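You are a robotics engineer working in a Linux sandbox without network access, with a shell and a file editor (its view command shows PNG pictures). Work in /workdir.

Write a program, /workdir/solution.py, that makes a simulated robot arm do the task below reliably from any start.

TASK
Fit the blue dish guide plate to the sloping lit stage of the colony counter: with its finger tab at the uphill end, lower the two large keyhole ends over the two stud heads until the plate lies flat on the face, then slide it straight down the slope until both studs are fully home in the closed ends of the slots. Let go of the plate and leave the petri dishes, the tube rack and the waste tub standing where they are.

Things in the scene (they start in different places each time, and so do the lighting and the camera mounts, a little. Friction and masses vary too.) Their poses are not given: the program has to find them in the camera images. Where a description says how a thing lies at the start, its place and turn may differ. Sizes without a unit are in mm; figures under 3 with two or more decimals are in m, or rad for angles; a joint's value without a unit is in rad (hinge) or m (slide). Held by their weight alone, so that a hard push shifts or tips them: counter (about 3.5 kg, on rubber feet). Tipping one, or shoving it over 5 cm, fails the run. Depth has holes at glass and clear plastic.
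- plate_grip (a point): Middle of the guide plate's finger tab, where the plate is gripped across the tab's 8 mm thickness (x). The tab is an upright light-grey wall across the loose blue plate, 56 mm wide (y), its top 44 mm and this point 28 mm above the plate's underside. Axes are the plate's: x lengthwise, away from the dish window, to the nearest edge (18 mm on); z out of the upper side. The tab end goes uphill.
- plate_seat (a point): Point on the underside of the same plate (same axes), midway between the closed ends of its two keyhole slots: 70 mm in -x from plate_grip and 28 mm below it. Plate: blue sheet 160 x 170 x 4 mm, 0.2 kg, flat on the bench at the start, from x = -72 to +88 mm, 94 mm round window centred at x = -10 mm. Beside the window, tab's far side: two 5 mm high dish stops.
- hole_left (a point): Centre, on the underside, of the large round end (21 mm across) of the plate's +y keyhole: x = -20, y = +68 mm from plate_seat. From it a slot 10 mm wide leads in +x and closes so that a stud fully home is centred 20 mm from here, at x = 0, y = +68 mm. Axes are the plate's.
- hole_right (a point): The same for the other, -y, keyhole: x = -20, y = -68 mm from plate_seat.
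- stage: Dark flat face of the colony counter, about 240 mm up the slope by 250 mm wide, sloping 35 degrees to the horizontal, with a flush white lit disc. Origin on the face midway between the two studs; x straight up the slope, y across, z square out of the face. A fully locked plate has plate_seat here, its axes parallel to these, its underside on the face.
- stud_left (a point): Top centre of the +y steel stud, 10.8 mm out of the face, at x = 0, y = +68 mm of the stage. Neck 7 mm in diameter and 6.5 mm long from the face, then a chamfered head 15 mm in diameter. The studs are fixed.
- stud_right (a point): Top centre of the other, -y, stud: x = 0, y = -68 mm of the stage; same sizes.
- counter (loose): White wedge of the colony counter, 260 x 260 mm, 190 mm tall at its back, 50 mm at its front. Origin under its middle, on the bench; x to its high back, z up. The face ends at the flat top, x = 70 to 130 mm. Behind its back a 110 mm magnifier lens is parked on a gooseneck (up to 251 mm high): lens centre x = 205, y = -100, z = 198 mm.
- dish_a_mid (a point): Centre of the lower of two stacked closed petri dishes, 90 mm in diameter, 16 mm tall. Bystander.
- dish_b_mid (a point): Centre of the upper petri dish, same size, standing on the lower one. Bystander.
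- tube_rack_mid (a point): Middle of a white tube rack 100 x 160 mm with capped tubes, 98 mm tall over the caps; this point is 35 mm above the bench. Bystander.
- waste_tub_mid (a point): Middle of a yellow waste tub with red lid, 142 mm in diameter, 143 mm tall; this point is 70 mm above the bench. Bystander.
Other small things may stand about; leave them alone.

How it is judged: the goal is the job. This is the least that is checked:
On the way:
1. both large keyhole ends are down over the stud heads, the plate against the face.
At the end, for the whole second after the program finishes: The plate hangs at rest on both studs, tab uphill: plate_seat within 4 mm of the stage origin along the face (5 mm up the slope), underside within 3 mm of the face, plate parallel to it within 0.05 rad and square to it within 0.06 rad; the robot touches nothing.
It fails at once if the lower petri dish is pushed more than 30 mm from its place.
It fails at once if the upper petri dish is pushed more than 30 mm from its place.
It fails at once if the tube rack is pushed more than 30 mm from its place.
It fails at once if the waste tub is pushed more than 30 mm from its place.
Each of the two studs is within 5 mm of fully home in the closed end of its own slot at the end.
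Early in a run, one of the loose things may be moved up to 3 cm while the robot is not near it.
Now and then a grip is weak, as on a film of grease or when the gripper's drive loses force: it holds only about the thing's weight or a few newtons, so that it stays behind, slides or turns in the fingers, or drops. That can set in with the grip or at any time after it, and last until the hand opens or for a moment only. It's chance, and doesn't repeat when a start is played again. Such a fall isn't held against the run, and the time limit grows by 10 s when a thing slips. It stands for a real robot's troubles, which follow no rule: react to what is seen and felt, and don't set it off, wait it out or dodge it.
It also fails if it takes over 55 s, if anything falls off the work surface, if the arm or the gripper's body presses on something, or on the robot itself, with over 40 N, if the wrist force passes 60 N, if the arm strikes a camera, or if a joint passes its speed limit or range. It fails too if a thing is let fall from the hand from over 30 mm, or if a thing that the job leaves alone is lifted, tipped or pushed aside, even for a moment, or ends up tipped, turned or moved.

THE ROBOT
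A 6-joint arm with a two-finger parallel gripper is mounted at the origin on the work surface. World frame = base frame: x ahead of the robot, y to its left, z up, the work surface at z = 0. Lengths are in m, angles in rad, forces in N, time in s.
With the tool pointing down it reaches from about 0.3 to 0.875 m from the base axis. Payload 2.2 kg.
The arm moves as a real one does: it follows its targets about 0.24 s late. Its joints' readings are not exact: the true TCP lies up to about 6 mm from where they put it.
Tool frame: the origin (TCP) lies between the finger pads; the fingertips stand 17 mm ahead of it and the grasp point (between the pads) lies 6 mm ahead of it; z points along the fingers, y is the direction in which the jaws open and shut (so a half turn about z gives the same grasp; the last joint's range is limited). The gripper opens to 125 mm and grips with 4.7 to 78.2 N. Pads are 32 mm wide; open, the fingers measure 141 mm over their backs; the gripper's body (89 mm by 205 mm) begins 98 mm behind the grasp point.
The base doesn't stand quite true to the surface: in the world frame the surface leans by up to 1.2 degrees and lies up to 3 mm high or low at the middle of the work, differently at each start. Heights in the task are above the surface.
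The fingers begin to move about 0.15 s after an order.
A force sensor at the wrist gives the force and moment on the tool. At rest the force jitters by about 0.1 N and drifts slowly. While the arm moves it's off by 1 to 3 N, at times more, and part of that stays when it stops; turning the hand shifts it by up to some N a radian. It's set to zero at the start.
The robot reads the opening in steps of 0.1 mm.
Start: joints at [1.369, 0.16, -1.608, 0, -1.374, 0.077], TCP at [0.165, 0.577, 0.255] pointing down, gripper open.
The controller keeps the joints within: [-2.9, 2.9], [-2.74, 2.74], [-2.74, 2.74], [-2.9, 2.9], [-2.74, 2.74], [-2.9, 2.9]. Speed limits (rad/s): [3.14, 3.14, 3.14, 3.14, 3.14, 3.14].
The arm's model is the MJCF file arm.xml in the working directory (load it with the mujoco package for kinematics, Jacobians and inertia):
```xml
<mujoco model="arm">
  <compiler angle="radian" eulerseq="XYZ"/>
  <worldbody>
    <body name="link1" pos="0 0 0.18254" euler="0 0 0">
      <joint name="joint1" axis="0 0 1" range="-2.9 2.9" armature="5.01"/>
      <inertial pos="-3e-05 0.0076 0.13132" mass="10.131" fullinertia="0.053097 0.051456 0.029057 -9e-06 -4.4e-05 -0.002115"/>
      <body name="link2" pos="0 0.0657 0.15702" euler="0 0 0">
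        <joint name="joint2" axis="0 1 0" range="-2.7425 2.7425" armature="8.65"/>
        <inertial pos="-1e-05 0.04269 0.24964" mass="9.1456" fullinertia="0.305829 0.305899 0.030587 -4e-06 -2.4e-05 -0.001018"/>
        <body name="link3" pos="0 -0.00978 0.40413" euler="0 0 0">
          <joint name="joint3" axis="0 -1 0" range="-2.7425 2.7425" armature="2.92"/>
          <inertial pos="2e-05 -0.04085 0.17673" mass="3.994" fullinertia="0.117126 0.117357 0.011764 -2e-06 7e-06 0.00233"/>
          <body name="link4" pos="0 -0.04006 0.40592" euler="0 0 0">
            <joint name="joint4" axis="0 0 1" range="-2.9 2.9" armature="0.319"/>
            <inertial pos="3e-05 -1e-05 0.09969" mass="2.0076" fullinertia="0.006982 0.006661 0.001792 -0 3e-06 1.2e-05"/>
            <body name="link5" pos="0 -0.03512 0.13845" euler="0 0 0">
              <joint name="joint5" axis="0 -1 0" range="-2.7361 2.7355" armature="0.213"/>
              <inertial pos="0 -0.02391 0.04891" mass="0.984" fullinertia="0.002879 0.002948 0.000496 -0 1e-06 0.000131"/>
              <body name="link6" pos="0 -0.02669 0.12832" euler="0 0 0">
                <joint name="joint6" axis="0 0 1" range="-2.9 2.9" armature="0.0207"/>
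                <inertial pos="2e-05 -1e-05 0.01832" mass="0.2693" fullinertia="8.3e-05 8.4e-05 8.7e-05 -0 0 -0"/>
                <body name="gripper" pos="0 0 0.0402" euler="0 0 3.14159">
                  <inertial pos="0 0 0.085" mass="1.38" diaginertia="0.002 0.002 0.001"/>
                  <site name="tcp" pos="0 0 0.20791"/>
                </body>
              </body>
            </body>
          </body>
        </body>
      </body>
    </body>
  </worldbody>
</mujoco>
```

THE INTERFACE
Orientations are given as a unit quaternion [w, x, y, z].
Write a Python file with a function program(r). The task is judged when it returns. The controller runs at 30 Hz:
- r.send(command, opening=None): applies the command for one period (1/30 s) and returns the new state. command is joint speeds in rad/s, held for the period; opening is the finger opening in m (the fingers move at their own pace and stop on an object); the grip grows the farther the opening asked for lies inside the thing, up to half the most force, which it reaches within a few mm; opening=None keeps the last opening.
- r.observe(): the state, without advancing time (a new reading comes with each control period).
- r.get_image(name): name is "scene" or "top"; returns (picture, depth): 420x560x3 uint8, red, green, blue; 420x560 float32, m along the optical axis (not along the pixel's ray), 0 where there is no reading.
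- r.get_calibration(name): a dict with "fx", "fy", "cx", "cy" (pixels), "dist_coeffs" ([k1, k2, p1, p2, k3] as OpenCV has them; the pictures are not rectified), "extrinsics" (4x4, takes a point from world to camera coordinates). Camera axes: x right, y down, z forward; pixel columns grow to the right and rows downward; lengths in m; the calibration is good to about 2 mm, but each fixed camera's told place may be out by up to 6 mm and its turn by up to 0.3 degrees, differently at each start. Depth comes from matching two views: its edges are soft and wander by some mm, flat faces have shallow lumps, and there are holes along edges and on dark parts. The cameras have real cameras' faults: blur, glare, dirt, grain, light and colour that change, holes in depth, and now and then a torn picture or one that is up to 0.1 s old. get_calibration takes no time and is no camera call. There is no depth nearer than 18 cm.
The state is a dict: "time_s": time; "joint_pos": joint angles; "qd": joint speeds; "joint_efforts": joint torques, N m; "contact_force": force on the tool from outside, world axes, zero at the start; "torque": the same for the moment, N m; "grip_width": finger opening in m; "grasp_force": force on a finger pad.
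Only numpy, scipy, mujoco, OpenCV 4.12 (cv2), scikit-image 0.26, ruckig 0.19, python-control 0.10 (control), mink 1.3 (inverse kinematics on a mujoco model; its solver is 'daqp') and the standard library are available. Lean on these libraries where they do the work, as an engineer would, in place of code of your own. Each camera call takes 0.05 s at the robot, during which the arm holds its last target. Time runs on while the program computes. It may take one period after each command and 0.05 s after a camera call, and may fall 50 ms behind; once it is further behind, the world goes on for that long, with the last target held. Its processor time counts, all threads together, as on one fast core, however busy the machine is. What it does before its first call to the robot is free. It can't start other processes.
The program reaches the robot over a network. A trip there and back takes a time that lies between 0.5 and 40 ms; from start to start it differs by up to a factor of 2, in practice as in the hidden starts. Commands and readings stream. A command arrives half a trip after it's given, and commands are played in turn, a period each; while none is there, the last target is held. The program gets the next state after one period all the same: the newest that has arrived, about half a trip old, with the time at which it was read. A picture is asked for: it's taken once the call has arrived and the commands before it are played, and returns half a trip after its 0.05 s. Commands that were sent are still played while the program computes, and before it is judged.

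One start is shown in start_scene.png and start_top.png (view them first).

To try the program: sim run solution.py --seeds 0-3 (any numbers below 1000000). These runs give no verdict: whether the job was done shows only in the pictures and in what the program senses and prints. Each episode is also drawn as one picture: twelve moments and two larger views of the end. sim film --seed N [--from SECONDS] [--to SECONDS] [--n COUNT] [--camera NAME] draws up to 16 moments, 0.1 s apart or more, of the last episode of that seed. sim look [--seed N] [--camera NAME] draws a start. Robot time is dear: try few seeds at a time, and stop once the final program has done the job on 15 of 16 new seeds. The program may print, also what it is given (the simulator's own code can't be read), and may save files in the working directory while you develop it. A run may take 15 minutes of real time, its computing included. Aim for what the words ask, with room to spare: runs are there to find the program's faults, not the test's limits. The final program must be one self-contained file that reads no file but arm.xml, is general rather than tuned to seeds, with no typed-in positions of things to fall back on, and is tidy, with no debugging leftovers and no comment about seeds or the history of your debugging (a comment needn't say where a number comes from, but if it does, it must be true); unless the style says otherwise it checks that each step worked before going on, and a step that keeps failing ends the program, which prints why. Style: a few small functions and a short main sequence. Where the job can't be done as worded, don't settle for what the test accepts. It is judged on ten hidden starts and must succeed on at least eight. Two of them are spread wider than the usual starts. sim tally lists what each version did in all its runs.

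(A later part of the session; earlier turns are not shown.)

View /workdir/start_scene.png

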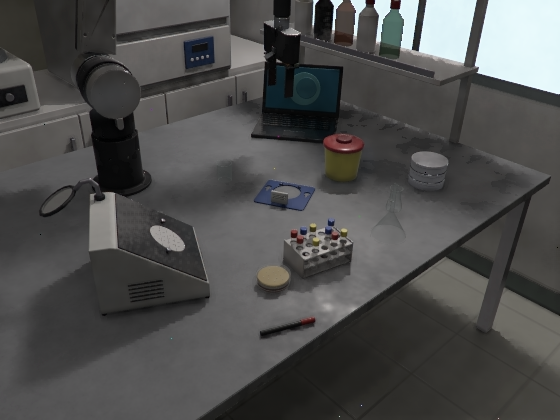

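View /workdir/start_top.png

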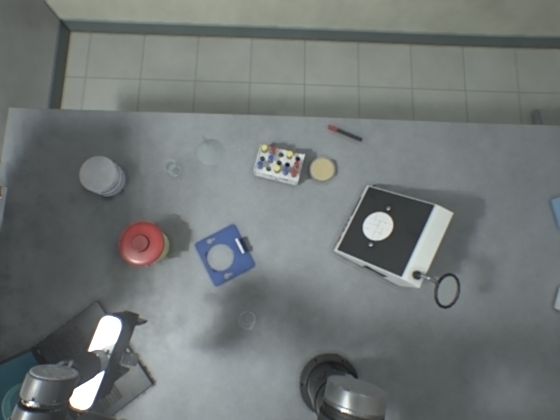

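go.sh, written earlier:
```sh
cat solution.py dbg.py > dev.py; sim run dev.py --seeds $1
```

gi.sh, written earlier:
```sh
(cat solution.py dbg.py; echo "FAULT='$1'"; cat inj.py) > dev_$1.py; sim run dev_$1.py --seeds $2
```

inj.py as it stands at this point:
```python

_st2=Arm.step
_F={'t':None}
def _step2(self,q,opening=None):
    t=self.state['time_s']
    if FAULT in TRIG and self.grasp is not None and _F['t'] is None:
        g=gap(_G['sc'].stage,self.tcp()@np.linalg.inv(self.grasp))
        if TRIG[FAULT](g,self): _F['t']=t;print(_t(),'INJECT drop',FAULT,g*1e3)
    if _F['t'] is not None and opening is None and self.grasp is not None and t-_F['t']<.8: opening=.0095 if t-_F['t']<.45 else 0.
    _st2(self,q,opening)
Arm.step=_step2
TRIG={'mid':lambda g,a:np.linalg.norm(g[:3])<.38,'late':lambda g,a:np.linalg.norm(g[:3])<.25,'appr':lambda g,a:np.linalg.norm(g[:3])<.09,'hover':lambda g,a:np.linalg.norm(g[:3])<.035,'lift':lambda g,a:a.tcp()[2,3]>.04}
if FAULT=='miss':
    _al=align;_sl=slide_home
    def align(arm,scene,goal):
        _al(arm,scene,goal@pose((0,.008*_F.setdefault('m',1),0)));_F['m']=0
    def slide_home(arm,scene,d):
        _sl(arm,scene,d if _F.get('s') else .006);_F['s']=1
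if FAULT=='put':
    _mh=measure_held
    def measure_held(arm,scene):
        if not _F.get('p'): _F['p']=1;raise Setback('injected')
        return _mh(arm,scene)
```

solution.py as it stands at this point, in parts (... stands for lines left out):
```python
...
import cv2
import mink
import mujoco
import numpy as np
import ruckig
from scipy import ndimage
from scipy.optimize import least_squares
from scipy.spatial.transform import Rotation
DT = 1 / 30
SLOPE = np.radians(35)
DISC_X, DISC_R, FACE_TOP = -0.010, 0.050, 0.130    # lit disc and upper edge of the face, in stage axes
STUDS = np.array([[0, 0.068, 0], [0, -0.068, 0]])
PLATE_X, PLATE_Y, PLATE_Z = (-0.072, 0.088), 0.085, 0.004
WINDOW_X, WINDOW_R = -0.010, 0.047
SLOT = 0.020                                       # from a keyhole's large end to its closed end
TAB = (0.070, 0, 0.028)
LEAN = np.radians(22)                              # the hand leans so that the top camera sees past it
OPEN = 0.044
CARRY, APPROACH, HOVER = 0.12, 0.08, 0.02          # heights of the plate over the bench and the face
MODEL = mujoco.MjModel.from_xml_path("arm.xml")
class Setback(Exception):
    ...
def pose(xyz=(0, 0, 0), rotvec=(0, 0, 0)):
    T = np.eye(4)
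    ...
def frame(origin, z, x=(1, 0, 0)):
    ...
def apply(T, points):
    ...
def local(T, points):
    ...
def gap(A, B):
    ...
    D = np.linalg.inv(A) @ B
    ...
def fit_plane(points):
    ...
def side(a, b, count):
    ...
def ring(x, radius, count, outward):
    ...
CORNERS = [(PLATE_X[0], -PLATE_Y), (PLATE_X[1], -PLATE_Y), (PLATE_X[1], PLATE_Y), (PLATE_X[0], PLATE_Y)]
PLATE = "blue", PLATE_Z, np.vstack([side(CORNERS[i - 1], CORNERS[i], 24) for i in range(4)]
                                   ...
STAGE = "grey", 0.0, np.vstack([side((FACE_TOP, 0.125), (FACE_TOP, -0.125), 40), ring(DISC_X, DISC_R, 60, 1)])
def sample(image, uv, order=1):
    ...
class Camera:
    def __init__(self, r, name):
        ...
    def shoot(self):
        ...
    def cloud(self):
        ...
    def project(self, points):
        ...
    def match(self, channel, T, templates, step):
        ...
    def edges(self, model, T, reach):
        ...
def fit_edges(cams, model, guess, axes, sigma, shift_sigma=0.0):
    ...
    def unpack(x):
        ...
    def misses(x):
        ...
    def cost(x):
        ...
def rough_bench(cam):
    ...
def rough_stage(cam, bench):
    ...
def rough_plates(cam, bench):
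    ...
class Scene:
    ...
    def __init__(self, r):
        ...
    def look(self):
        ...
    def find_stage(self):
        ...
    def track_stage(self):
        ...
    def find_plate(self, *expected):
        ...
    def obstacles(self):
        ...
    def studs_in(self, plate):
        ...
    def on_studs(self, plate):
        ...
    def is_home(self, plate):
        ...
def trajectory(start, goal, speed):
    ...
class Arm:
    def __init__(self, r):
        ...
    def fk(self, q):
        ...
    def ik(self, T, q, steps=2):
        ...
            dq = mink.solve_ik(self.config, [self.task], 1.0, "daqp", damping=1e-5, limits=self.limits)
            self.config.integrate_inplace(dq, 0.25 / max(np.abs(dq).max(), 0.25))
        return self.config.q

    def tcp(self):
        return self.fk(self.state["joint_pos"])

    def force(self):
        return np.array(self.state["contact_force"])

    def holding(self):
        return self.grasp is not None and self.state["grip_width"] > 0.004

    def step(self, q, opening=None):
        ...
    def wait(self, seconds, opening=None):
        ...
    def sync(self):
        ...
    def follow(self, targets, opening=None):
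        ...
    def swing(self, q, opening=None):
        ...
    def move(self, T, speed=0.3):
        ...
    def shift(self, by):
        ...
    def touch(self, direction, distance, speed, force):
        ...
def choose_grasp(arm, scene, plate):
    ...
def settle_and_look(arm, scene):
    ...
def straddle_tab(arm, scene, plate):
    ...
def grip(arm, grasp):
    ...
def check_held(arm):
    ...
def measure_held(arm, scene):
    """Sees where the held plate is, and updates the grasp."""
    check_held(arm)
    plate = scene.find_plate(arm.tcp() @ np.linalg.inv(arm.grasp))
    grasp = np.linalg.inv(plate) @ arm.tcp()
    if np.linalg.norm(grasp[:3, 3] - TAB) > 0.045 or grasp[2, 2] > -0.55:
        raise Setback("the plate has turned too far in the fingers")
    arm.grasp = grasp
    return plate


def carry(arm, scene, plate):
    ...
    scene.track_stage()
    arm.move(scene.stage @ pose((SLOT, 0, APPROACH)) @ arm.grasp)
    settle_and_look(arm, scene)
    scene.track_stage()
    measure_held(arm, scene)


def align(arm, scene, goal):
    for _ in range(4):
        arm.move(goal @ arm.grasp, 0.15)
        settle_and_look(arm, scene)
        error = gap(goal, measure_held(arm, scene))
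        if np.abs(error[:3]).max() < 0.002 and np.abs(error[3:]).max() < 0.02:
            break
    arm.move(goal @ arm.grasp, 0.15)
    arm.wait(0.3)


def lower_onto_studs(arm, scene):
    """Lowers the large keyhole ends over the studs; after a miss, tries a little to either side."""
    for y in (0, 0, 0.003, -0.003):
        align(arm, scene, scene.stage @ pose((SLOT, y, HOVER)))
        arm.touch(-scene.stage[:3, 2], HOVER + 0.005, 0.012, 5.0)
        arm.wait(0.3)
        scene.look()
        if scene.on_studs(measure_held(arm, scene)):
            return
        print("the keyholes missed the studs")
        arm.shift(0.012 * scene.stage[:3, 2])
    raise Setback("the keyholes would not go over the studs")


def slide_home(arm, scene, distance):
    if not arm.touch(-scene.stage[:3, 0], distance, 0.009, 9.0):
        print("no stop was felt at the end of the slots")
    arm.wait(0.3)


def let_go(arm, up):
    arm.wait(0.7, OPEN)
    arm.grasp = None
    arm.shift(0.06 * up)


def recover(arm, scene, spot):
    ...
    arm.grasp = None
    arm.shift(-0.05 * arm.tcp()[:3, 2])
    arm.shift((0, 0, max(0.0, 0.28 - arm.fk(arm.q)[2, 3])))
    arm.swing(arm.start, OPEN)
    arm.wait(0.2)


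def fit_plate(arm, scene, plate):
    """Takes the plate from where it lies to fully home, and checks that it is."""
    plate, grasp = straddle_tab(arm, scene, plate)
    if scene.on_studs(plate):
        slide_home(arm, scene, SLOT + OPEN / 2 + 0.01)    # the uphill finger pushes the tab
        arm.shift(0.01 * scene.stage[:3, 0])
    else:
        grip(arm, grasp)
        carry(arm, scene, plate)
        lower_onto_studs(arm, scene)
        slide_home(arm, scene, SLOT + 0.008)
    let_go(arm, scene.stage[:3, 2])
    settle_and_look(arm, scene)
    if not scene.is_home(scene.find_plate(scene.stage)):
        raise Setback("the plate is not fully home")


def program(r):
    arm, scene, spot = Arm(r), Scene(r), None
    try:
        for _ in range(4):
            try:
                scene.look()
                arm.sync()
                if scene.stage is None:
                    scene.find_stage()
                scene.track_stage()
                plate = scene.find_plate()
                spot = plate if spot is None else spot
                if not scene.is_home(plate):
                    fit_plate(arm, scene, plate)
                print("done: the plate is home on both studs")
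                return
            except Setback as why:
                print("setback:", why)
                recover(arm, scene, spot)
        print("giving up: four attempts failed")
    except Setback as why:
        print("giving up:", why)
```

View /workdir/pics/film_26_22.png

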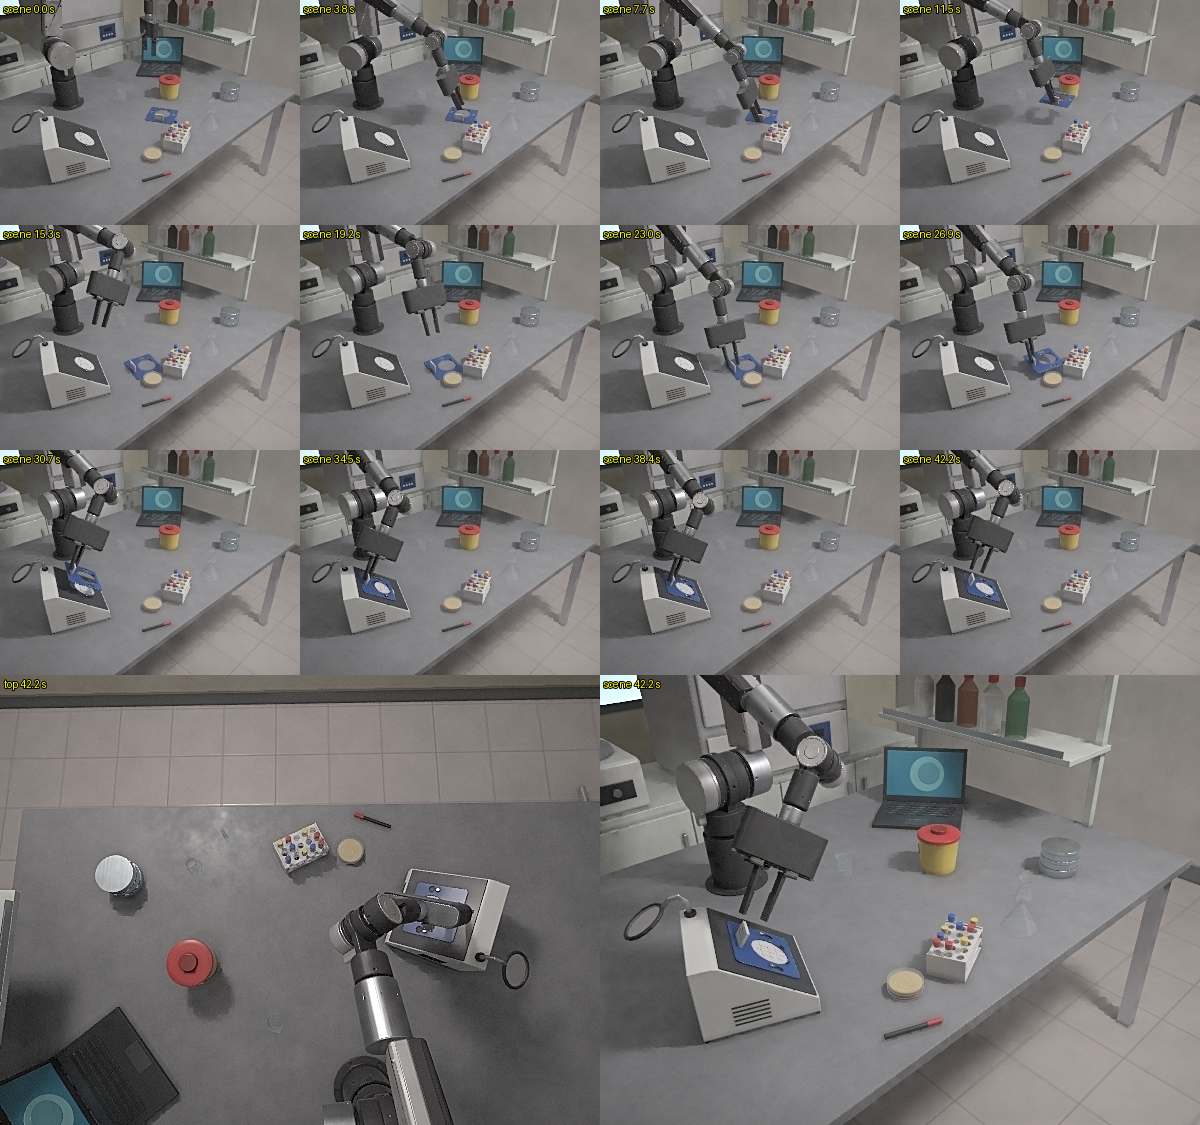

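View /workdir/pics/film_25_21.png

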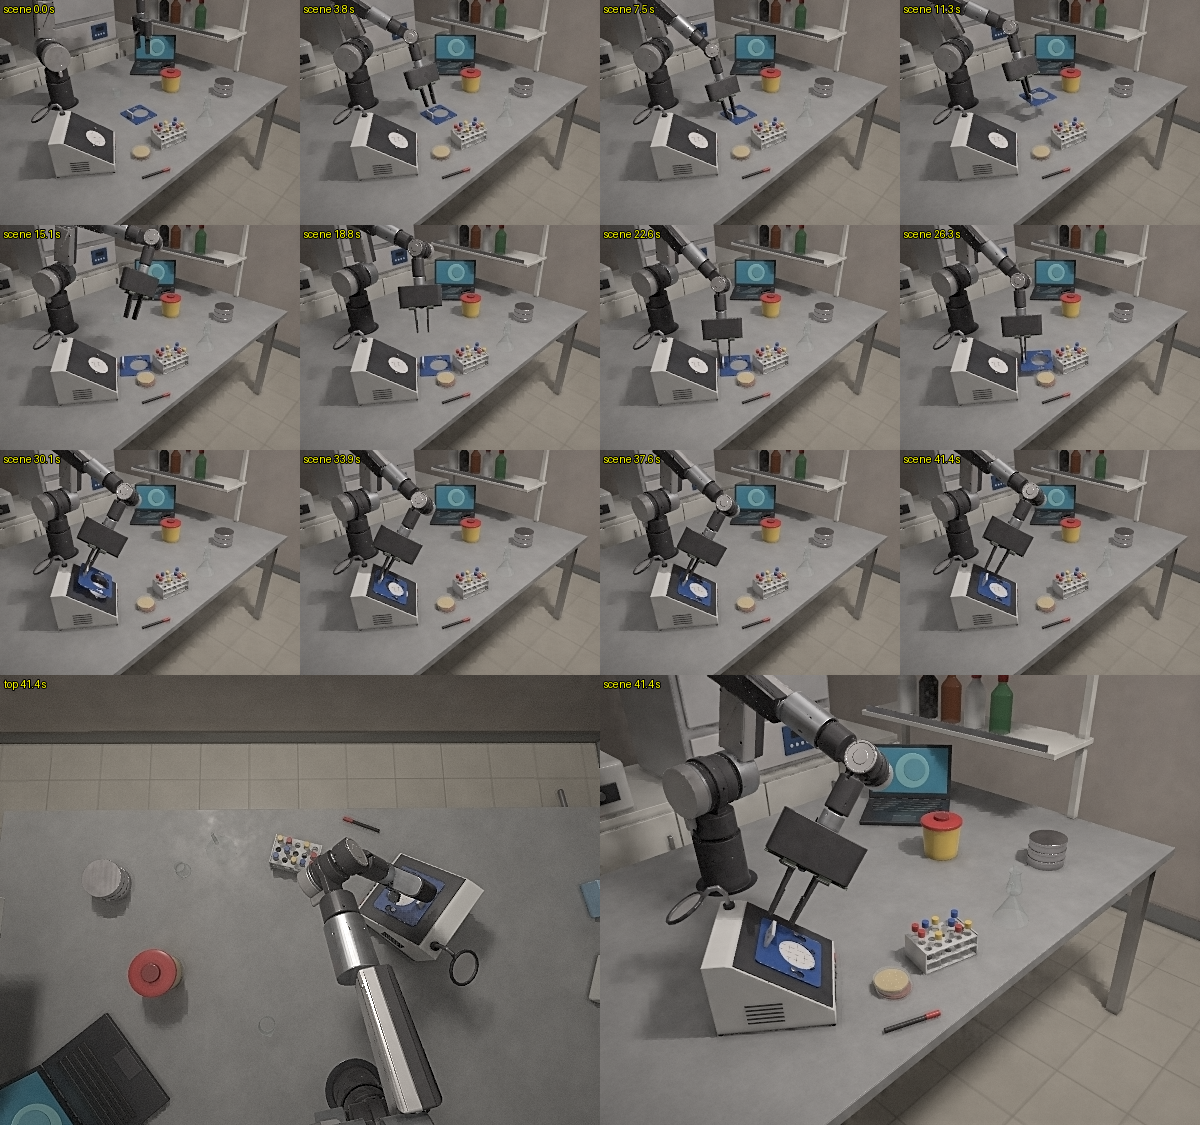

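```bash
cd /workdir; python3 - <<'E'
s=open('solution.py').read()
def rep(a,b):
    global s
    assert s.count(a)==1,a
    s=s.replace(a,b)
rep('''    def force(self):''','''    def held_plate(self):
        return self.tcp() @ np.linalg.inv(self.grasp)

    def force(self):''')
rep('''    plate = scene.find_plate(arm.tcp() @ np.linalg.inv(arm.grasp))
    grasp = np.linalg.inv(plate) @ arm.tcp()
    if np.linalg.norm(grasp[:3, 3] - TAB) > 0.045 or grasp[2, 2] > -0.55:
''','''    plate = scene.find_plate(arm.held_plate())
    grasp = np.linalg.inv(plate) @ arm.tcp()
    if not scene.on_studs(plate) and (np.linalg.norm(grasp[:3, 3] - TAB) > 0.045 or grasp[2, 2] > -0.55):
''')
a=s.index('def align');b=s.index('def slide_home')
s=s[:a]+'''def align(arm, scene, goal):
    """Brings the held plate to goal by sight, unless it slips onto the studs meanwhile."""
    for _ in range(4):
        arm.move(goal @ arm.grasp, 0.15)
        settle_and_look(arm, scene)
        plate = measure_held(arm, scene)
        if scene.on_studs(plate):
            return
        if np.all(np.abs(gap(goal, plate)) < [0.002] * 3 + [0.02] * 3):
            break
    arm.move(goal @ arm.grasp, 0.15)
    arm.wait(0.3)


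def lower_onto_studs(arm, scene):
    """Lowers the large keyhole ends over the studs; after two misses, tries a little to either side."""
    for y in (0, 0, 0.003, -0.003):
        align(arm, scene, scene.stage @ pose((SLOT, y, HOVER)))
        height = local(scene.stage, arm.held_plate()[:3, 3])[2]
        arm.touch(-scene.stage[:3, 2], height + 0.005, 0.012, 5.0)
        arm.wait(0.3)
        scene.look()
        if scene.on_studs(measure_held(arm, scene)):
            return
        print("the keyholes missed the studs")
        arm.shift(0.012 * scene.stage[:3, 2])
    raise Setback("the keyholes would not go over the studs")


'''+s[b:]
a=s.index('def let_go');b=s.index('def fit_plate')
s=s[:a]+'''def let_go(arm):
    arm.wait(0.7, OPEN)
    arm.grasp = None
    arm.shift(-0.065 * arm.tcp()[:3, 2])


def set_down(arm, spot):
    arm.shift((0, 0, 0.04))
    arm.move(spot @ pose((0, 0, CARRY)) @ arm.grasp)
    arm.move(spot @ pose((0, 0, 0.025)) @ arm.grasp, 0.15)
    arm.wait(0.3)
    if not arm.touch(-spot[:3, 2], 0.06, 0.015, 4.0) and arm.holding():
        raise Setback("the plate could not be set down")


def recover(arm, scene, spot):
    """Leaves a held plate on the studs or else at spot, on the bench, and takes the arm out of the cameras' view."""
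    if arm.holding() and not scene.on_studs(arm.held_plate()):
        set_down(arm, spot)
    let_go(arm)
    arm.shift((0, 0, max(0.0, 0.28 - arm.fk(arm.q)[2, 3])))
    arm.swing(arm.start)
    arm.wait(0.2)


'''+s[b:]
rep('''    let_go(arm, scene.stage[:3, 2])
    settle_and_look(arm, scene)
    if not scene.is_home(scene.find_plate(scene.stage)):
        raise Setback("the plate is not fully home")
''','''    let_go(arm)
    settle_and_look(arm, scene)
    plate = scene.find_plate(scene.stage)
    if not scene.is_home(plate):
        raise Setback("the plate is not fully home")
    return plate
''')
rep('''                    fit_plate(arm, scene, plate)
                print("done: the plate is home on both studs")
''','''                    plate = fit_plate(arm, scene, plate)
                print("done: the studs are", (1000 * np.linalg.norm(scene.studs_in(plate), axis=1)).round(1),
                      "mm from fully home")
''')
rep('"""Takes the plate from where it lies to fully home, and checks that it is."""','"""Takes the plate from where it lies to fully home, checks that it is, and returns its pose."""')
open('solution.py','w').write(s)
E
cat >> inj.py <<'E'
if FAULT=='push':
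    _ih=Scene.is_home
    def _ih2(self,p):
        k=_ih(self,p)
        if k and _F.get('h',0)<2: _F['h']=_F.get('h',0)+1;return False
        return k
    Scene.is_home=_ih2
E
sed -i "s/a.tcp()\[2,3\]>.04}/a.tcp()[2,3]>.07}/" inj.py
sh gi.sh hover 23;  sh gi.sh push 26; sh gi.sh lift 27
```

```text
seed 23: ran (23.37 s, 0.31 s of it while the program computed)
  peaks (forces smoothed over 0.04 s; joint_speed as a share of its limit): {'wrist_N': 14.22, 'joint_speed': 0.32}
  printed:
      0.3 stage 1.00 [ 578.  -161.1  122.6] yaw -129
      0.3 plate 0.96 [507.2 362.1   5.5] yaw -77 tilt 1 vs guess [  1.   -2.8  11.6  11.4   3.1 -36.6]
      3.6 plate 0.96 [506.5 362.5   4.9] yaw -77 tilt 1 vs guess [-0.6 -0.6 -0.6  4.   1.1 -6.5]
      7.2 touch True went 22.8 dF(stage) [ 4.  -0.2  3.5] 
     10.2 stage 0.96 [12.9 -4.9 -9.   0.1  0.1  0.2]
     13.4 plate 0.97 in stage [16.1 -1.6 85.  -7.9  4.2  4. ] vs guess [-3.7 -1.4  5.2 -7.9  4.2  3.6]
     14.5 INJECT drop hover [20.  -0.2 27.1 -2.1 -0.6 -0. ]
     15.2 plate 0.95 in stage [19.8 -0.2 -0.4  5.9 -7.8  7.6] vs guess [ -0.2  -0.9 -21.1   4.3  -8.3   7.6]
     15.3   GRIP w 9.5 f 1.0
     15.4   GRIP w 8.4 f 0.9
     15.4   GRIP w 7.8 f 39.1
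     15.6 touch True went 0.3 dF(stage) [ 0.4 -1.9  6. ] [20.1 -0.1 -0.7  6.3 -7.9  7. ]
     15.9 plate 0.94 in stage [20.7  1.1 -0.4  6.5 -6.6 -5.9] vs guess [  0.7   0.8   0.3  -0.8   1.1 -13.1]
     19.5 touch True went 21.9 dF(stage) [ 9.3 -0.7  2.3] [ -0.7   1.6  -1.1   4.8 -16.9  -8.3]
     22.1 plate 0.94 in stage [-0.7  1.1 -0.2  5.1 -1.5  0.6] vs guess [-0.7  1.1 -0.2  5.1 -1.5  0.6]
    done: the studs are [1.3 1.4] mm from fully home
seed 23 drawn, picture: /workdir/pics/film_30_23.png
1 run
seed 26: ran (43.72 s, 0.43 s of it while the program computed)
  peaks (forces smoothed over 0.04 s; joint_speed as a share of its limit): {'wrist_N': 10.29, 'joint_speed': 0.35}
  printed:
      0.3 stage 0.99 [ 550.2 -202.   116.9] yaw -109
      0.3 plate 0.98 [524.3 206.1   2.4] yaw -108 tilt 1 vs guess [ 2.9 -0.2  1.2 14.9  7.1 40.2]
      3.9 plate 0.94 [495.6 208.1   2.2] yaw -108 tilt 1 vs guess [  6.8 -28.   -0.2   0.4   3.5  -0.6]
      5.3 plate 0.96 [495.8 208.3   2.1] yaw -108 tilt 1 vs guess [-0.2  0.2 -0.1 -1.5  0.5  1.1]
      8.8 touch True went 22.4 dF(stage) [ 3.9 -1.6  3.9] 
     14.6 plate 0.96 in stage [13.2  1.4 86.4  5.3  9.1 -0.8] vs guess [-6.5  1.5  6.3  5.1  8.8 -1.1]
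     16.5 plate 0.97 in stage [20.1  0.5 20.3  1.8 -2.2 -5. ] vs guess [-0.   0.4  0.4  1.8 -2.  -4.8]
     19.3 touch True went 19.5 dF(stage) [ 0.  -1.7  7.6] [20.   2.  -0.3  4.8  0.3  0.7]
     19.6 plate 0.96 in stage [20.7  1.9  0.2 10.2 -3.8  3.7] vs guess [ 0.7 -0.4  0.6  4.5 -4.   2.7]
     23.2 touch True went 23.0 dF(stage) [ 9.9  2.2 -0.9] [ -2.1  -0.5   0.1   2.  -10.6  -1.3]
     25.7 plate 0.97 in stage [-1.   0.6  0.4 11.4 -4.5 -3.2] vs guess [-1.   0.6  0.4 11.4 -4.5 -3.2]
    setback: the plate is not fully home
     29.6 stage 0.98 [-1.8  0.8  1.3  0.1 -0.1  0.2]
     29.6 plate 0.96 in stage [ 0.8 -0.3 -0.8  9.7 -5.6 -5.3] vs guess [ -1.7   1.4   0.3  11.8  -6.6 -22.6]
     33.1 plate 0.97 in stage [ 0.3 -1.2 -1.3 10.4 -5.1 -0.7] vs guess [-0.6 -0.8 -0.5  0.7  0.5  4.6]
     36.7 touch True went 22.0 dF(stage) [ 0.2 -2.   5. ] 
     39.4 touch True went 13.4 dF(stage) [ 9.6  1.9 -1.3] 
     42.4 plate 0.98 in stage [ 0.6 -0.9 -1.  10.6 -4.9 -1.7] vs guess [ 0.6 -0.9 -1.  10.6 -4.9 -1.7]
    done: the studs are [1.2 2. ] mm from fully home
seed 26 drawn, picture: /workdir/pics/film_31_26.png
1 run
seed 27: ran (42.15 s, 0.47 s of it while the program computed)
  peaks (forces smoothed over 0.04 s; joint_speed as a share of its limit): {'wrist_N': 11.55, 'joint_speed': 0.35}
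  printed:
      0.3 stage 0.99 [ 580.6 -201.2  116.2] yaw -122
      0.3 plate 0.98 [630.7 173.7   8. ] yaw -114 tilt 1 vs guess [ 2.3 -1.8  8.9 11.9  2.8  9.7]
      3.9 plate 0.97 [630.1 174.3   7.5] yaw -114 tilt 1 vs guess [-0.2 -0.7 -0.5  1.8  1.7  1.1]
      7.5 touch True went 23.1 dF(stage) [ 4.  -1.7  3.3] 
      9.3   GRIP w 7.9 f 18.0
     10.0   GRIP w 4.9 f 0.0
     10.0   GRIP w 2.4 f 0.0
     10.0 INJECT drop lift [-328.  -155.4  130.4   45.   597.1  119.9]
     10.8   GRIP w 9.5 f 0.0
     10.9   GRIP w 8.4 f 0.0
     11.0   GRIP w 4.5 f 0.0
     11.0   GRIP w 2.2 f 0.0
    setback: the plate slipped out of the fingers
     17.1 plate 0.98 [624.8 178.3   7.9] yaw -115 tilt 1 vs guess [ 2.9 -2.   9.2 22.9  7.   2.3]
     20.5 plate 0.97 [624.2 178.8   7.5] yaw -115 tilt 1 vs guess [-0.2 -0.7 -0.4  2.2  2.3  0.9]
     24.1 touch True went 23.0 dF(stage) [ 4.  -1.7  3.4] 
     25.5   GRIP w 7.8 f 39.1
     29.9 plate 0.97 in stage [14.6  2.5 88.7 -2.7 -4.3  2.4] vs guess [-5.1  2.7  8.8 -2.5 -4.2  1.9]
     31.7 plate 0.97 in stage [19.8 -0.2 20.   1.   4.6  1. ] vs guess [-0.4 -0.3 -0.1  0.9  4.7  1.2]
     34.5 touch True went 19.8 dF(stage) [-0.5 -1.5  6.6] [19.9  1.1 -1.1  2.9  0.3  0.2]
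     34.8 plate 0.95 in stage [20.7  1.6  0.   5.2 -1.1 -2.4] vs guess [ 0.7  0.4  1.1  2.1 -1.6 -2.6]
     38.3 touch True went 22.2 dF(stage) [9.7 1.5 2.5] [ -1.3   0.7  -0.6   0.6 -10.1  -4.8]
     40.9 plate 0.94 in stage [-0.9  0.4 -0.1  1.1 -0.9  0.8] vs guess [-0.9  0.4 -0.1  1.1 -0.9  0.8]
    done: the studs are [1.  0.9] mm from fully home
seed 27 drawn, picture: /workdir/pics/film_32_27.png
1 run
```

```bash
cd /workdir; python3 - <<'E'
s=open('solution.py').read()
a='''                    scene.find_stage()
                scene.track_stage()
'''
assert a in s
s=s.replace(a,'''                    scene.find_stage()
''')
open('solution.py','w').write(s)
E
sim run solution.py --seeds 1000-1007
```

```text
seed 1000: ran (25.64 s, 0.37 s of it while the program computed)
  peaks (forces smoothed over 0.04 s; joint_speed as a share of its limit): {'wrist_N': 12.1, 'joint_speed': 0.34}
  printed:
    done: the studs are [1.  0.9] mm from fully home
seed 1001: ran (26.24 s, 0.36 s of it while the program computed)
  peaks (forces smoothed over 0.04 s; joint_speed as a share of its limit): {'wrist_N': 10.5, 'joint_speed': 0.35}
  printed:
    done: the studs are [1.  1.8] mm from fully home
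seed 1002: ran (28.69 s, 0.36 s of it while the program computed)
  peaks (forces smoothed over 0.04 s; joint_speed as a share of its limit): {'wrist_N': 11.5, 'joint_speed': 0.35}
  printed:
    done: the studs are [1.3 1.3] mm from fully home
seed 1003: ran (25.25 s, 0.38 s of it while the program computed)
  peaks (forces smoothed over 0.04 s; joint_speed as a share of its limit): {'wrist_N': 10.0, 'joint_speed': 0.35}
  printed:
    done: the studs are [1.1 0.8] mm from fully home
seed 1004: ran (26.92 s, 0.35 s of it while the program computed)
  peaks (forces smoothed over 0.04 s; joint_speed as a share of its limit): {'wrist_N': 11.55, 'joint_speed': 0.34}
  printed:
    done: the studs are [1. 1.] mm from fully home
seed 1005: ran (25.42 s, 0.35 s of it while the program computed)
  peaks (forces smoothed over 0.04 s; joint_speed as a share of its limit): {'wrist_N': 11.12, 'joint_speed': 0.35}
  printed:
    done: the studs are [1.9 2.5] mm from fully home
seed 1006: ran (26.18 s, 0.34 s of it while the program computed)
  peaks (forces smoothed over 0.04 s; joint_speed as a share of its limit): {'wrist_N': 11.49, 'joint_speed': 0.34}
  printed:
    done: the studs are [0.9 0.9] mm from fully home
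seed 1007: ran (26.84 s, 0.33 s of it while the program computed)
  peaks (forces smoothed over 0.04 s; joint_speed as a share of its limit): {'wrist_N': 12.38, 'joint_speed': 0.35}
  printed:
    done: the studs are [1.2 0.7] mm from fully home
seed 1000 drawn, picture: /workdir/pics/film_40_1000.png
seed 1001 drawn, picture: /workdir/pics/film_40_1001.png
seed 1002 drawn, picture: /workdir/pics/film_40_1002.png
seed 1003 drawn, picture: /workdir/pics/film_40_1003.png
seed 1004 drawn, picture: /workdir/pics/film_40_1004.png
seed 1005 drawn, picture: /workdir/pics/film_40_1005.png
seed 1006 drawn, picture: /workdir/pics/film_40_1006.png
seed 1007 drawn, picture: /workdir/pics/film_40_1007.png
8 run
```

```bash
cd /workdir; sim run solution.py --seeds 1008-1015 | grep -v drawn; python3 - <<'E'
import cv2,glob,numpy as np
fs=sorted(glob.glob('pics/film_*_10??.png'),key=lambda f:f[-8:])
for k in (0,1):
    T=[]
    for f in fs[8*k:8*k+8]:
        im=cv2.imread(f);a=cv2.resize(im[:225,:300],(600,450),interpolation=cv2.INTER_CUBIC)[110:400,40:520];b=im[675:,600:][110:400,40:520]
        t=np.hstack([a,b]);cv2.putText(t,f[-8:-4],(5,280),0,.7,(0,255,255),2);T.append(t)
    cv2.imwrite('end%d.png'%k,np.vstack([np.hstack(T[i:i+2]) for i in range(0,8,2)]))
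E
```

View /workdir/end0.png

View /workdir/end1.png

```text
seed 1008: ran (25.0 s, 0.37 s of it while the program computed)
  peaks (forces smoothed over 0.04 s; joint_speed as a share of its limit): {'wrist_N': 9.62, 'joint_speed': 0.33}
  printed:
    done: the studs are [1.5 1.5] mm from fully home
seed 1009: ran (26.67 s, 0.34 s of it while the program computed)
  peaks (forces smoothed over 0.04 s; joint_speed as a share of its limit): {'wrist_N': 12.33, 'joint_speed': 0.35}
  printed:
    done: the studs are [1.1 1.4] mm from fully home
seed 1010: ran (26.82 s, 0.34 s of it while the program computed)
  peaks (forces smoothed over 0.04 s; joint_speed as a share of its limit): {'wrist_N': 9.26, 'joint_speed': 0.34}
  printed:
    done: the studs are [1.5 1.4] mm from fully home
seed 1011: ran (26.3 s, 0.3 s of it while the program computed)
  peaks (forces smoothed over 0.04 s; joint_speed as a share of its limit): {'wrist_N': 11.64, 'joint_speed': 0.36}
  printed:
    done: the studs are [0.4 0.3] mm from fully home
seed 1012: ran (25.77 s, 0.26 s of it while the program computed)
  peaks (forces smoothed over 0.04 s; joint_speed as a share of its limit): {'wrist_N': 10.39, 'joint_speed': 0.34}
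  printed:
    done: the studs are [1.  1.7] mm from fully home
seed 1013: ran (26.42 s, 0.31 s of it while the program computed)
  peaks (forces smoothed over 0.04 s; joint_speed as a share of its limit): {'wrist_N': 11.91, 'joint_speed': 0.34}
  printed:
    done: the studs are [1.4 1.7] mm from fully home
seed 1014: ran (25.97 s, 0.3 s of it while the program computed)
  peaks (forces smoothed over 0.04 s; joint_speed as a share of its limit): {'wrist_N': 10.06, 'joint_speed': 0.34}
  printed:
    done: the studs are [1.3 1.8] mm from fully home
seed 1015: ran (25.68 s, 0.28 s of it while the program computed)
  peaks (forces smoothed over 0.04 s; joint_speed as a share of its limit): {'wrist_N': 11.71, 'joint_speed': 0.36}
  printed:
    done: the studs are [1.  0.4] mm from fully home
8 run
```

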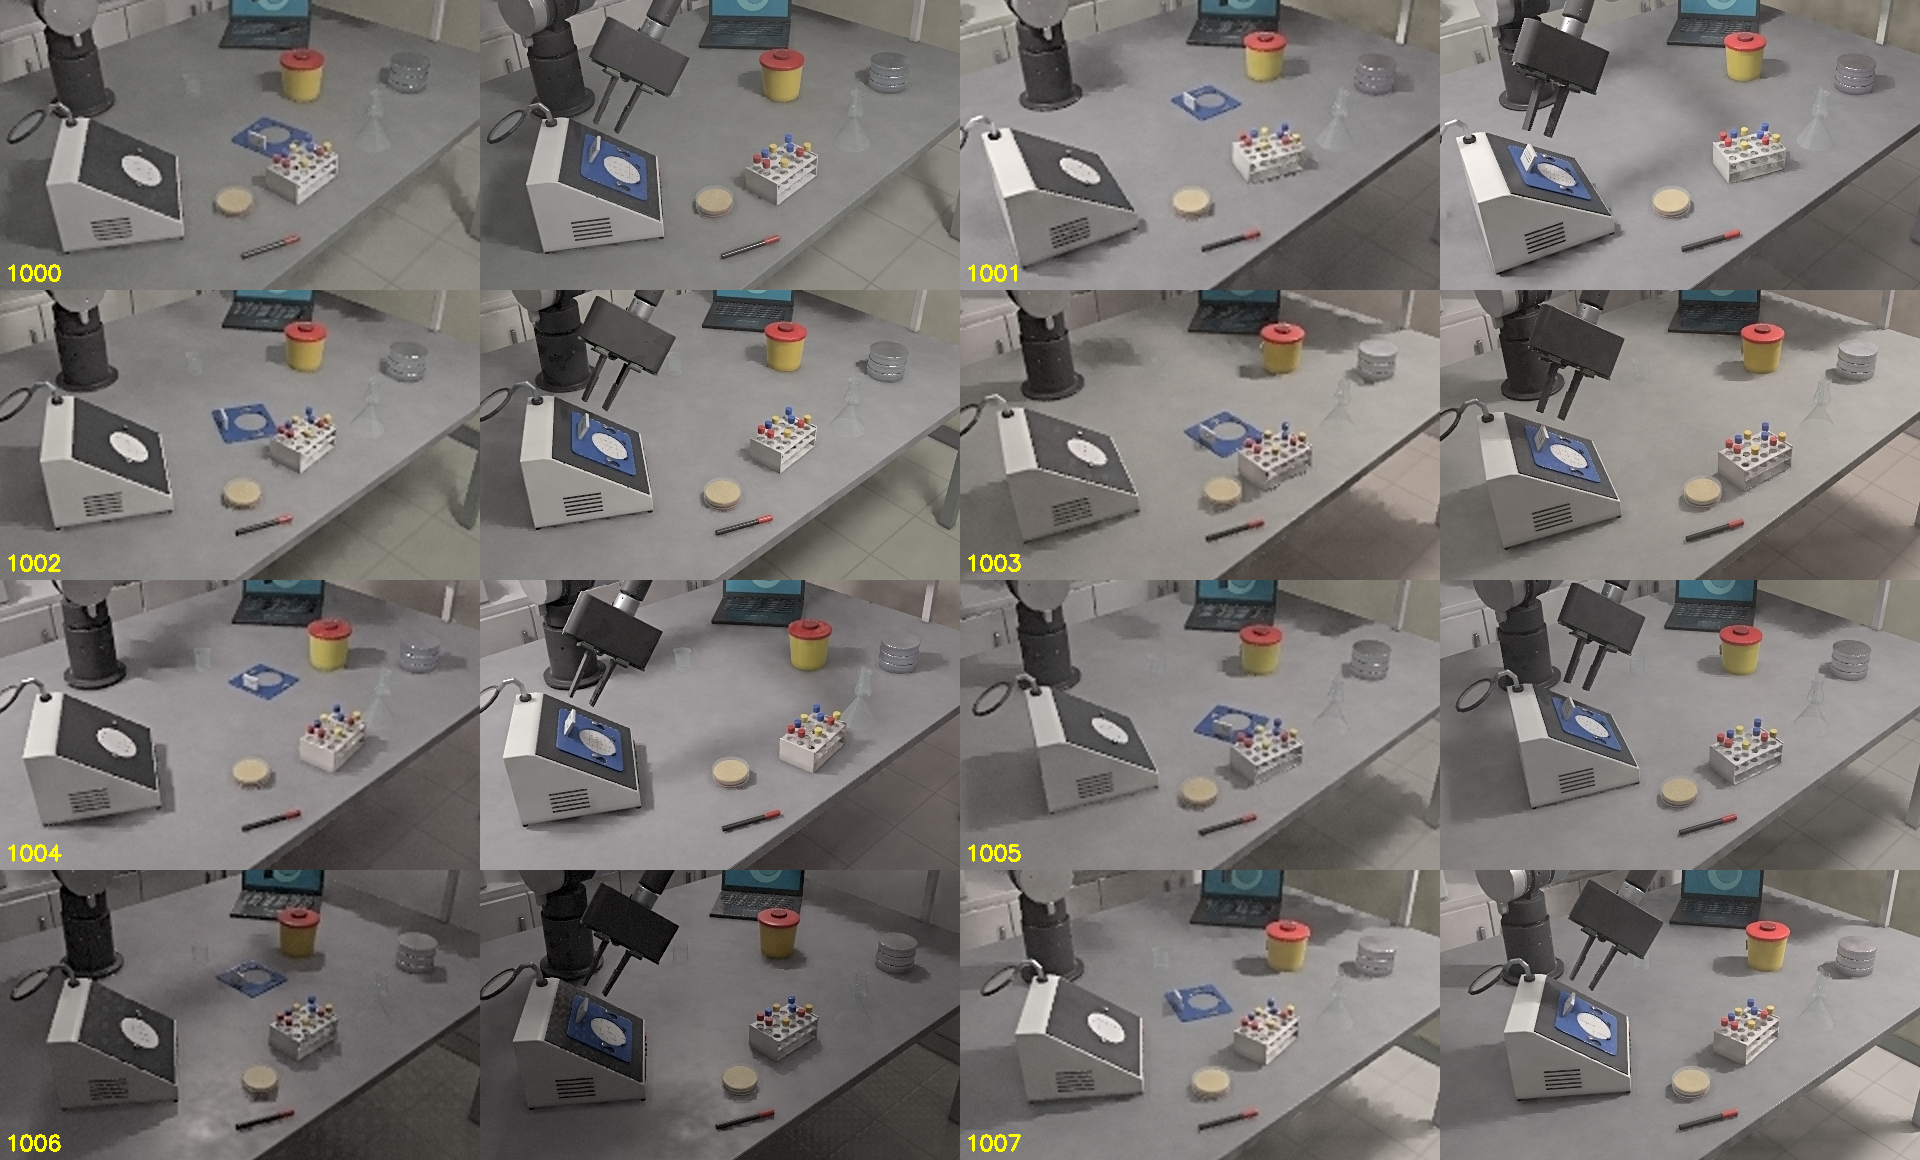

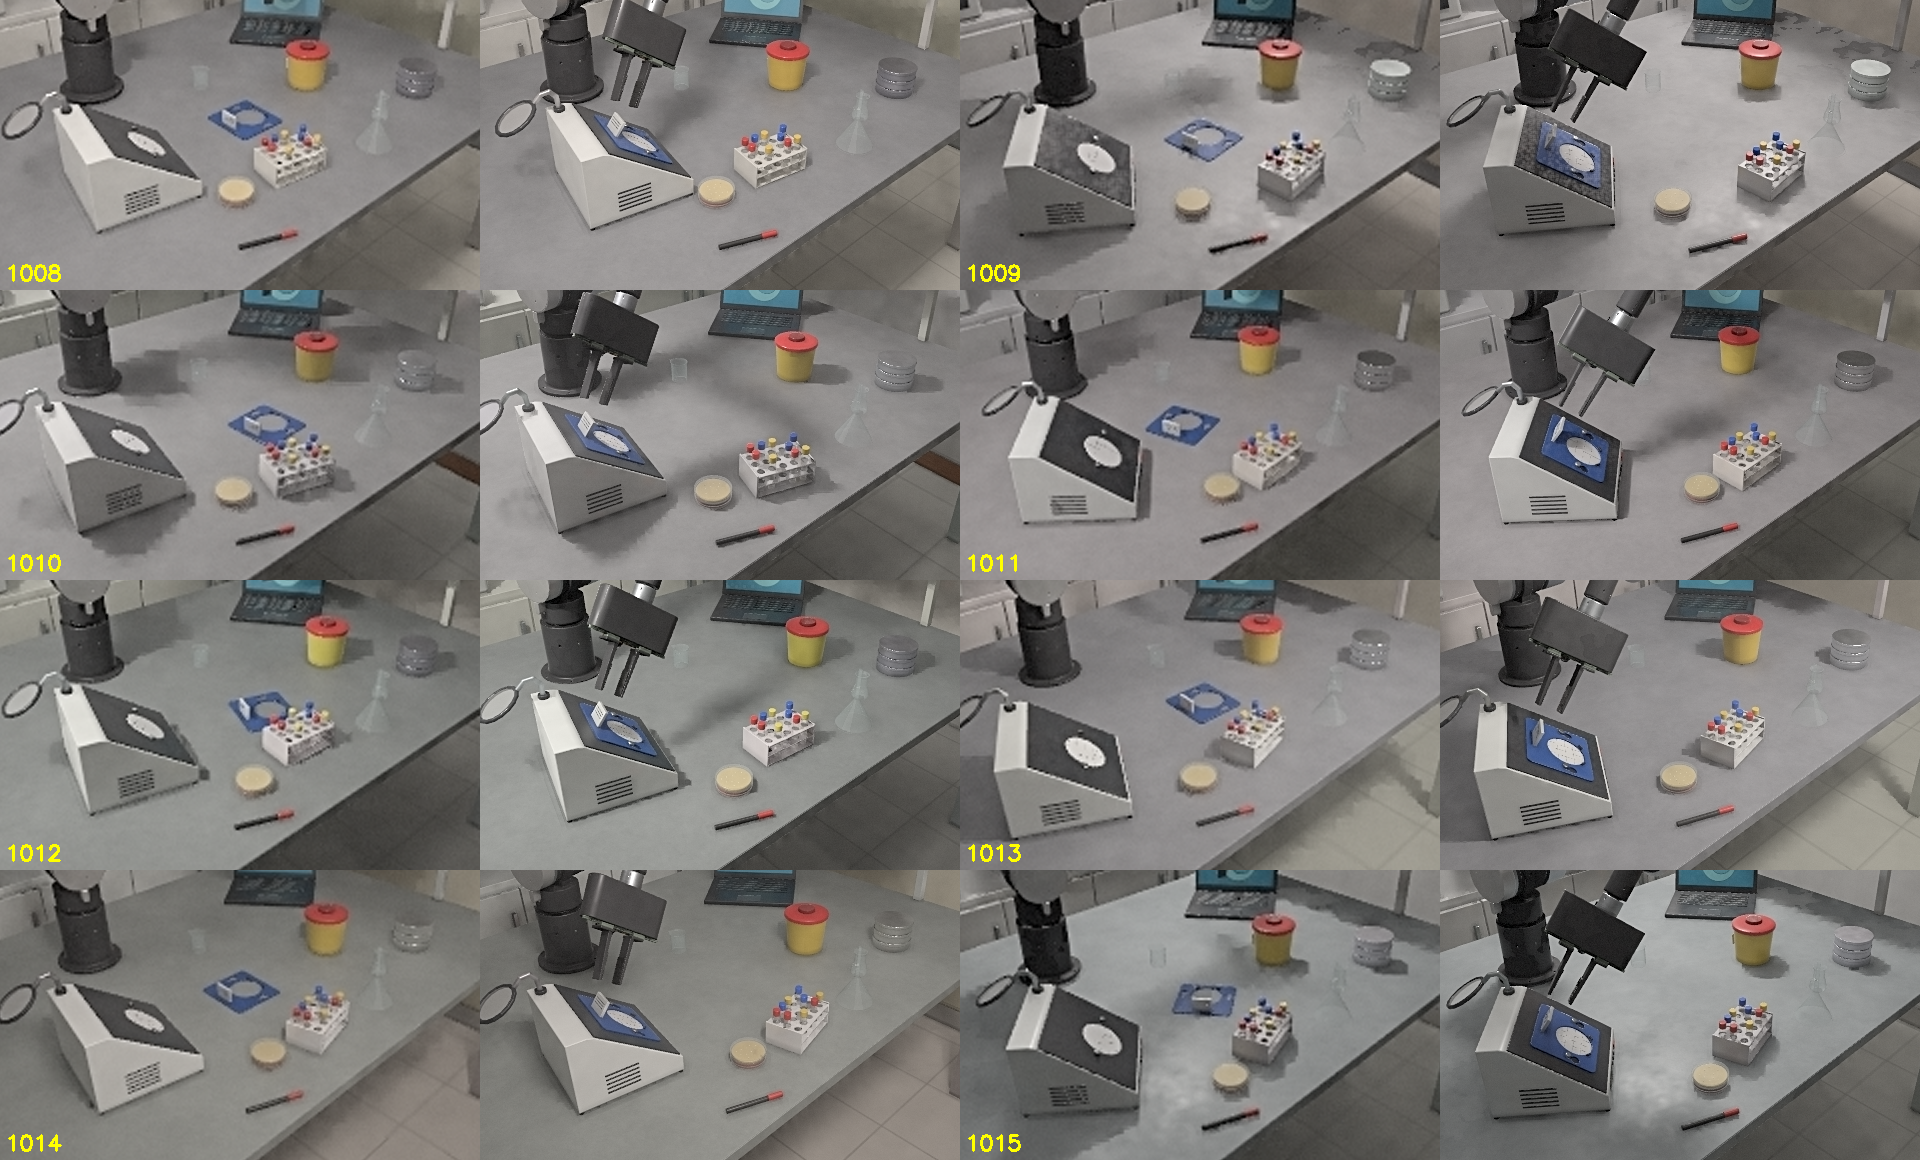

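```bash
cd /workdir; sim film --seed 21 --from 11.9 --to 13.4 --n 6 --camera scene; mkdir -p dev; mv cap.py v.py t?.py vis.py mot.py main1.py e1.py dbg.py inj.py dev*.py pl.py go.sh gi.sh a.png *_all.png end?.png dev/; rm -rf data __pycache__; sim tally; wc -l solution.py; sed -n '/the job$/,$p' solution.py | tail -60; ls; ls -t pics | head -1
```

```text
picture: /workdir/pics/part_0_21.png
versions 1-2: 11 runs
version 3, dev.py: 4 runs, on seeds 0-3; peak wrist force 12 N, highest fall 0 mm, largest shift of a thing to be left alone 0 mm
version 4, dev.py: 8 runs, on seeds 4-11; peak wrist force 14 N, highest fall 0 mm, largest shift of a thing to be left alone 0 mm
version 5, dev_mid.py: 1 runs, on seeds 20; peak wrist force 8 N, highest fall 0 mm, largest shift of a thing to be left alone 0 mm
version 6, dev_late.py: 1 runs, on seeds 21; peak wrist force 12 N, highest fall 48 mm, largest shift of a thing to be left alone 32 mm
version 7, dev_appr.py: 1 runs, on seeds 22; peak wrist force 10 N, highest fall 36 mm, largest shift of a thing to be left alone 3 mm
version 8, dev_hover.py: 1 runs, on seeds 23; peak wrist force 19 N, highest fall 0 mm, largest shift of a thing to be left alone 0 mm
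version 9, dev_miss.py: 1 runs, on seeds 24; peak wrist force 8 N, highest fall 0 mm, largest shift of a thing to be left alone 0 mm
version 10, dev_put.py: 1 runs, on seeds 25; peak wrist force 18 N, highest fall 0 mm, largest shift of a thing to be left alone 0 mm
version 11, dev_hover.py: 1 runs, on seeds 23; peak wrist force 14 N, highest fall 0 mm, largest shift of a thing to be left alone 0 mm
version 12, dev_push.py: 1 runs, on seeds 26; peak wrist force 10 N, highest fall 0 mm, largest shift of a thing to be left alone 0 mm
version 13, dev_lift.py: 1 runs, on seeds 27; peak wrist force 12 N, highest fall 0 mm, largest shift of a thing to be left alone 0 mm
version 14, solution.py as it stands: 16 runs, on seeds 1000-1015; peak wrist force 12 N, highest fall 0 mm, largest shift of a thing to be left alone 0 mm
583 solution.py
def set_down(arm, spot):
    arm.shift((0, 0, 0.04))
    arm.move(spot @ pose((0, 0, CARRY)) @ arm.grasp)
    arm.move(spot @ pose((0, 0, 0.025)) @ arm.grasp, 0.15)
    arm.wait(0.3)
    if not arm.touch(-spot[:3, 2], 0.06, 0.015, 4.0) and arm.holding():
        raise Setback("the plate could not be set down")


def recover(arm, scene, spot):
    """Leaves a held plate on the studs or else at spot, on the bench, and takes the arm out of the cameras' view."""
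    if arm.holding() and not scene.on_studs(arm.held_plate()):
        set_down(arm, spot)
    let_go(arm)
    arm.shift((0, 0, max(0.0, 0.28 - arm.fk(arm.q)[2, 3])))
    arm.swing(arm.start)
    arm.wait(0.2)


def fit_plate(arm, scene, plate):
    """Takes the plate from where it lies to fully home, checks that it is, and returns its pose."""
    plate, grasp = straddle_tab(arm, scene, plate)
    if scene.on_studs(plate):
        slide_home(arm, scene, SLOT + OPEN / 2 + 0.01)    # the uphill finger pushes the tab
        arm.shift(0.01 * scene.stage[:3, 0])
    else:
        grip(arm, grasp)
        carry(arm, scene, plate)
        lower_onto_studs(arm, scene)
        slide_home(arm, scene, SLOT + 0.008)
    let_go(arm)
    settle_and_look(arm, scene)
    plate = scene.find_plate(scene.stage)
    if not scene.is_home(plate):
        raise Setback("the plate is not fully home")
    return plate


def program(r):
    arm, scene, spot = Arm(r), Scene(r), None
    try:
        for _ in range(4):
            try:
                scene.look()
                arm.sync()
                if scene.stage is None:
                    scene.find_stage()
                plate = scene.find_plate()
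                spot = plate if spot is None else spot
                if not scene.is_home(plate):
                    plate = fit_plate(arm, scene, plate)
                print("done: the studs are", (1000 * np.linalg.norm(scene.studs_in(plate), axis=1)).round(1),
                      "mm from fully home")
                return
            except Setback as why:
                print("setback:", why)
                recover(arm, scene, spot)
        print("giving up: four attempts failed")
    except Setback as why:
        print("giving up:", why)
arm.xml
dev
pics
solution.py
start_scene.png
start_top.png
part_0_21.png
```

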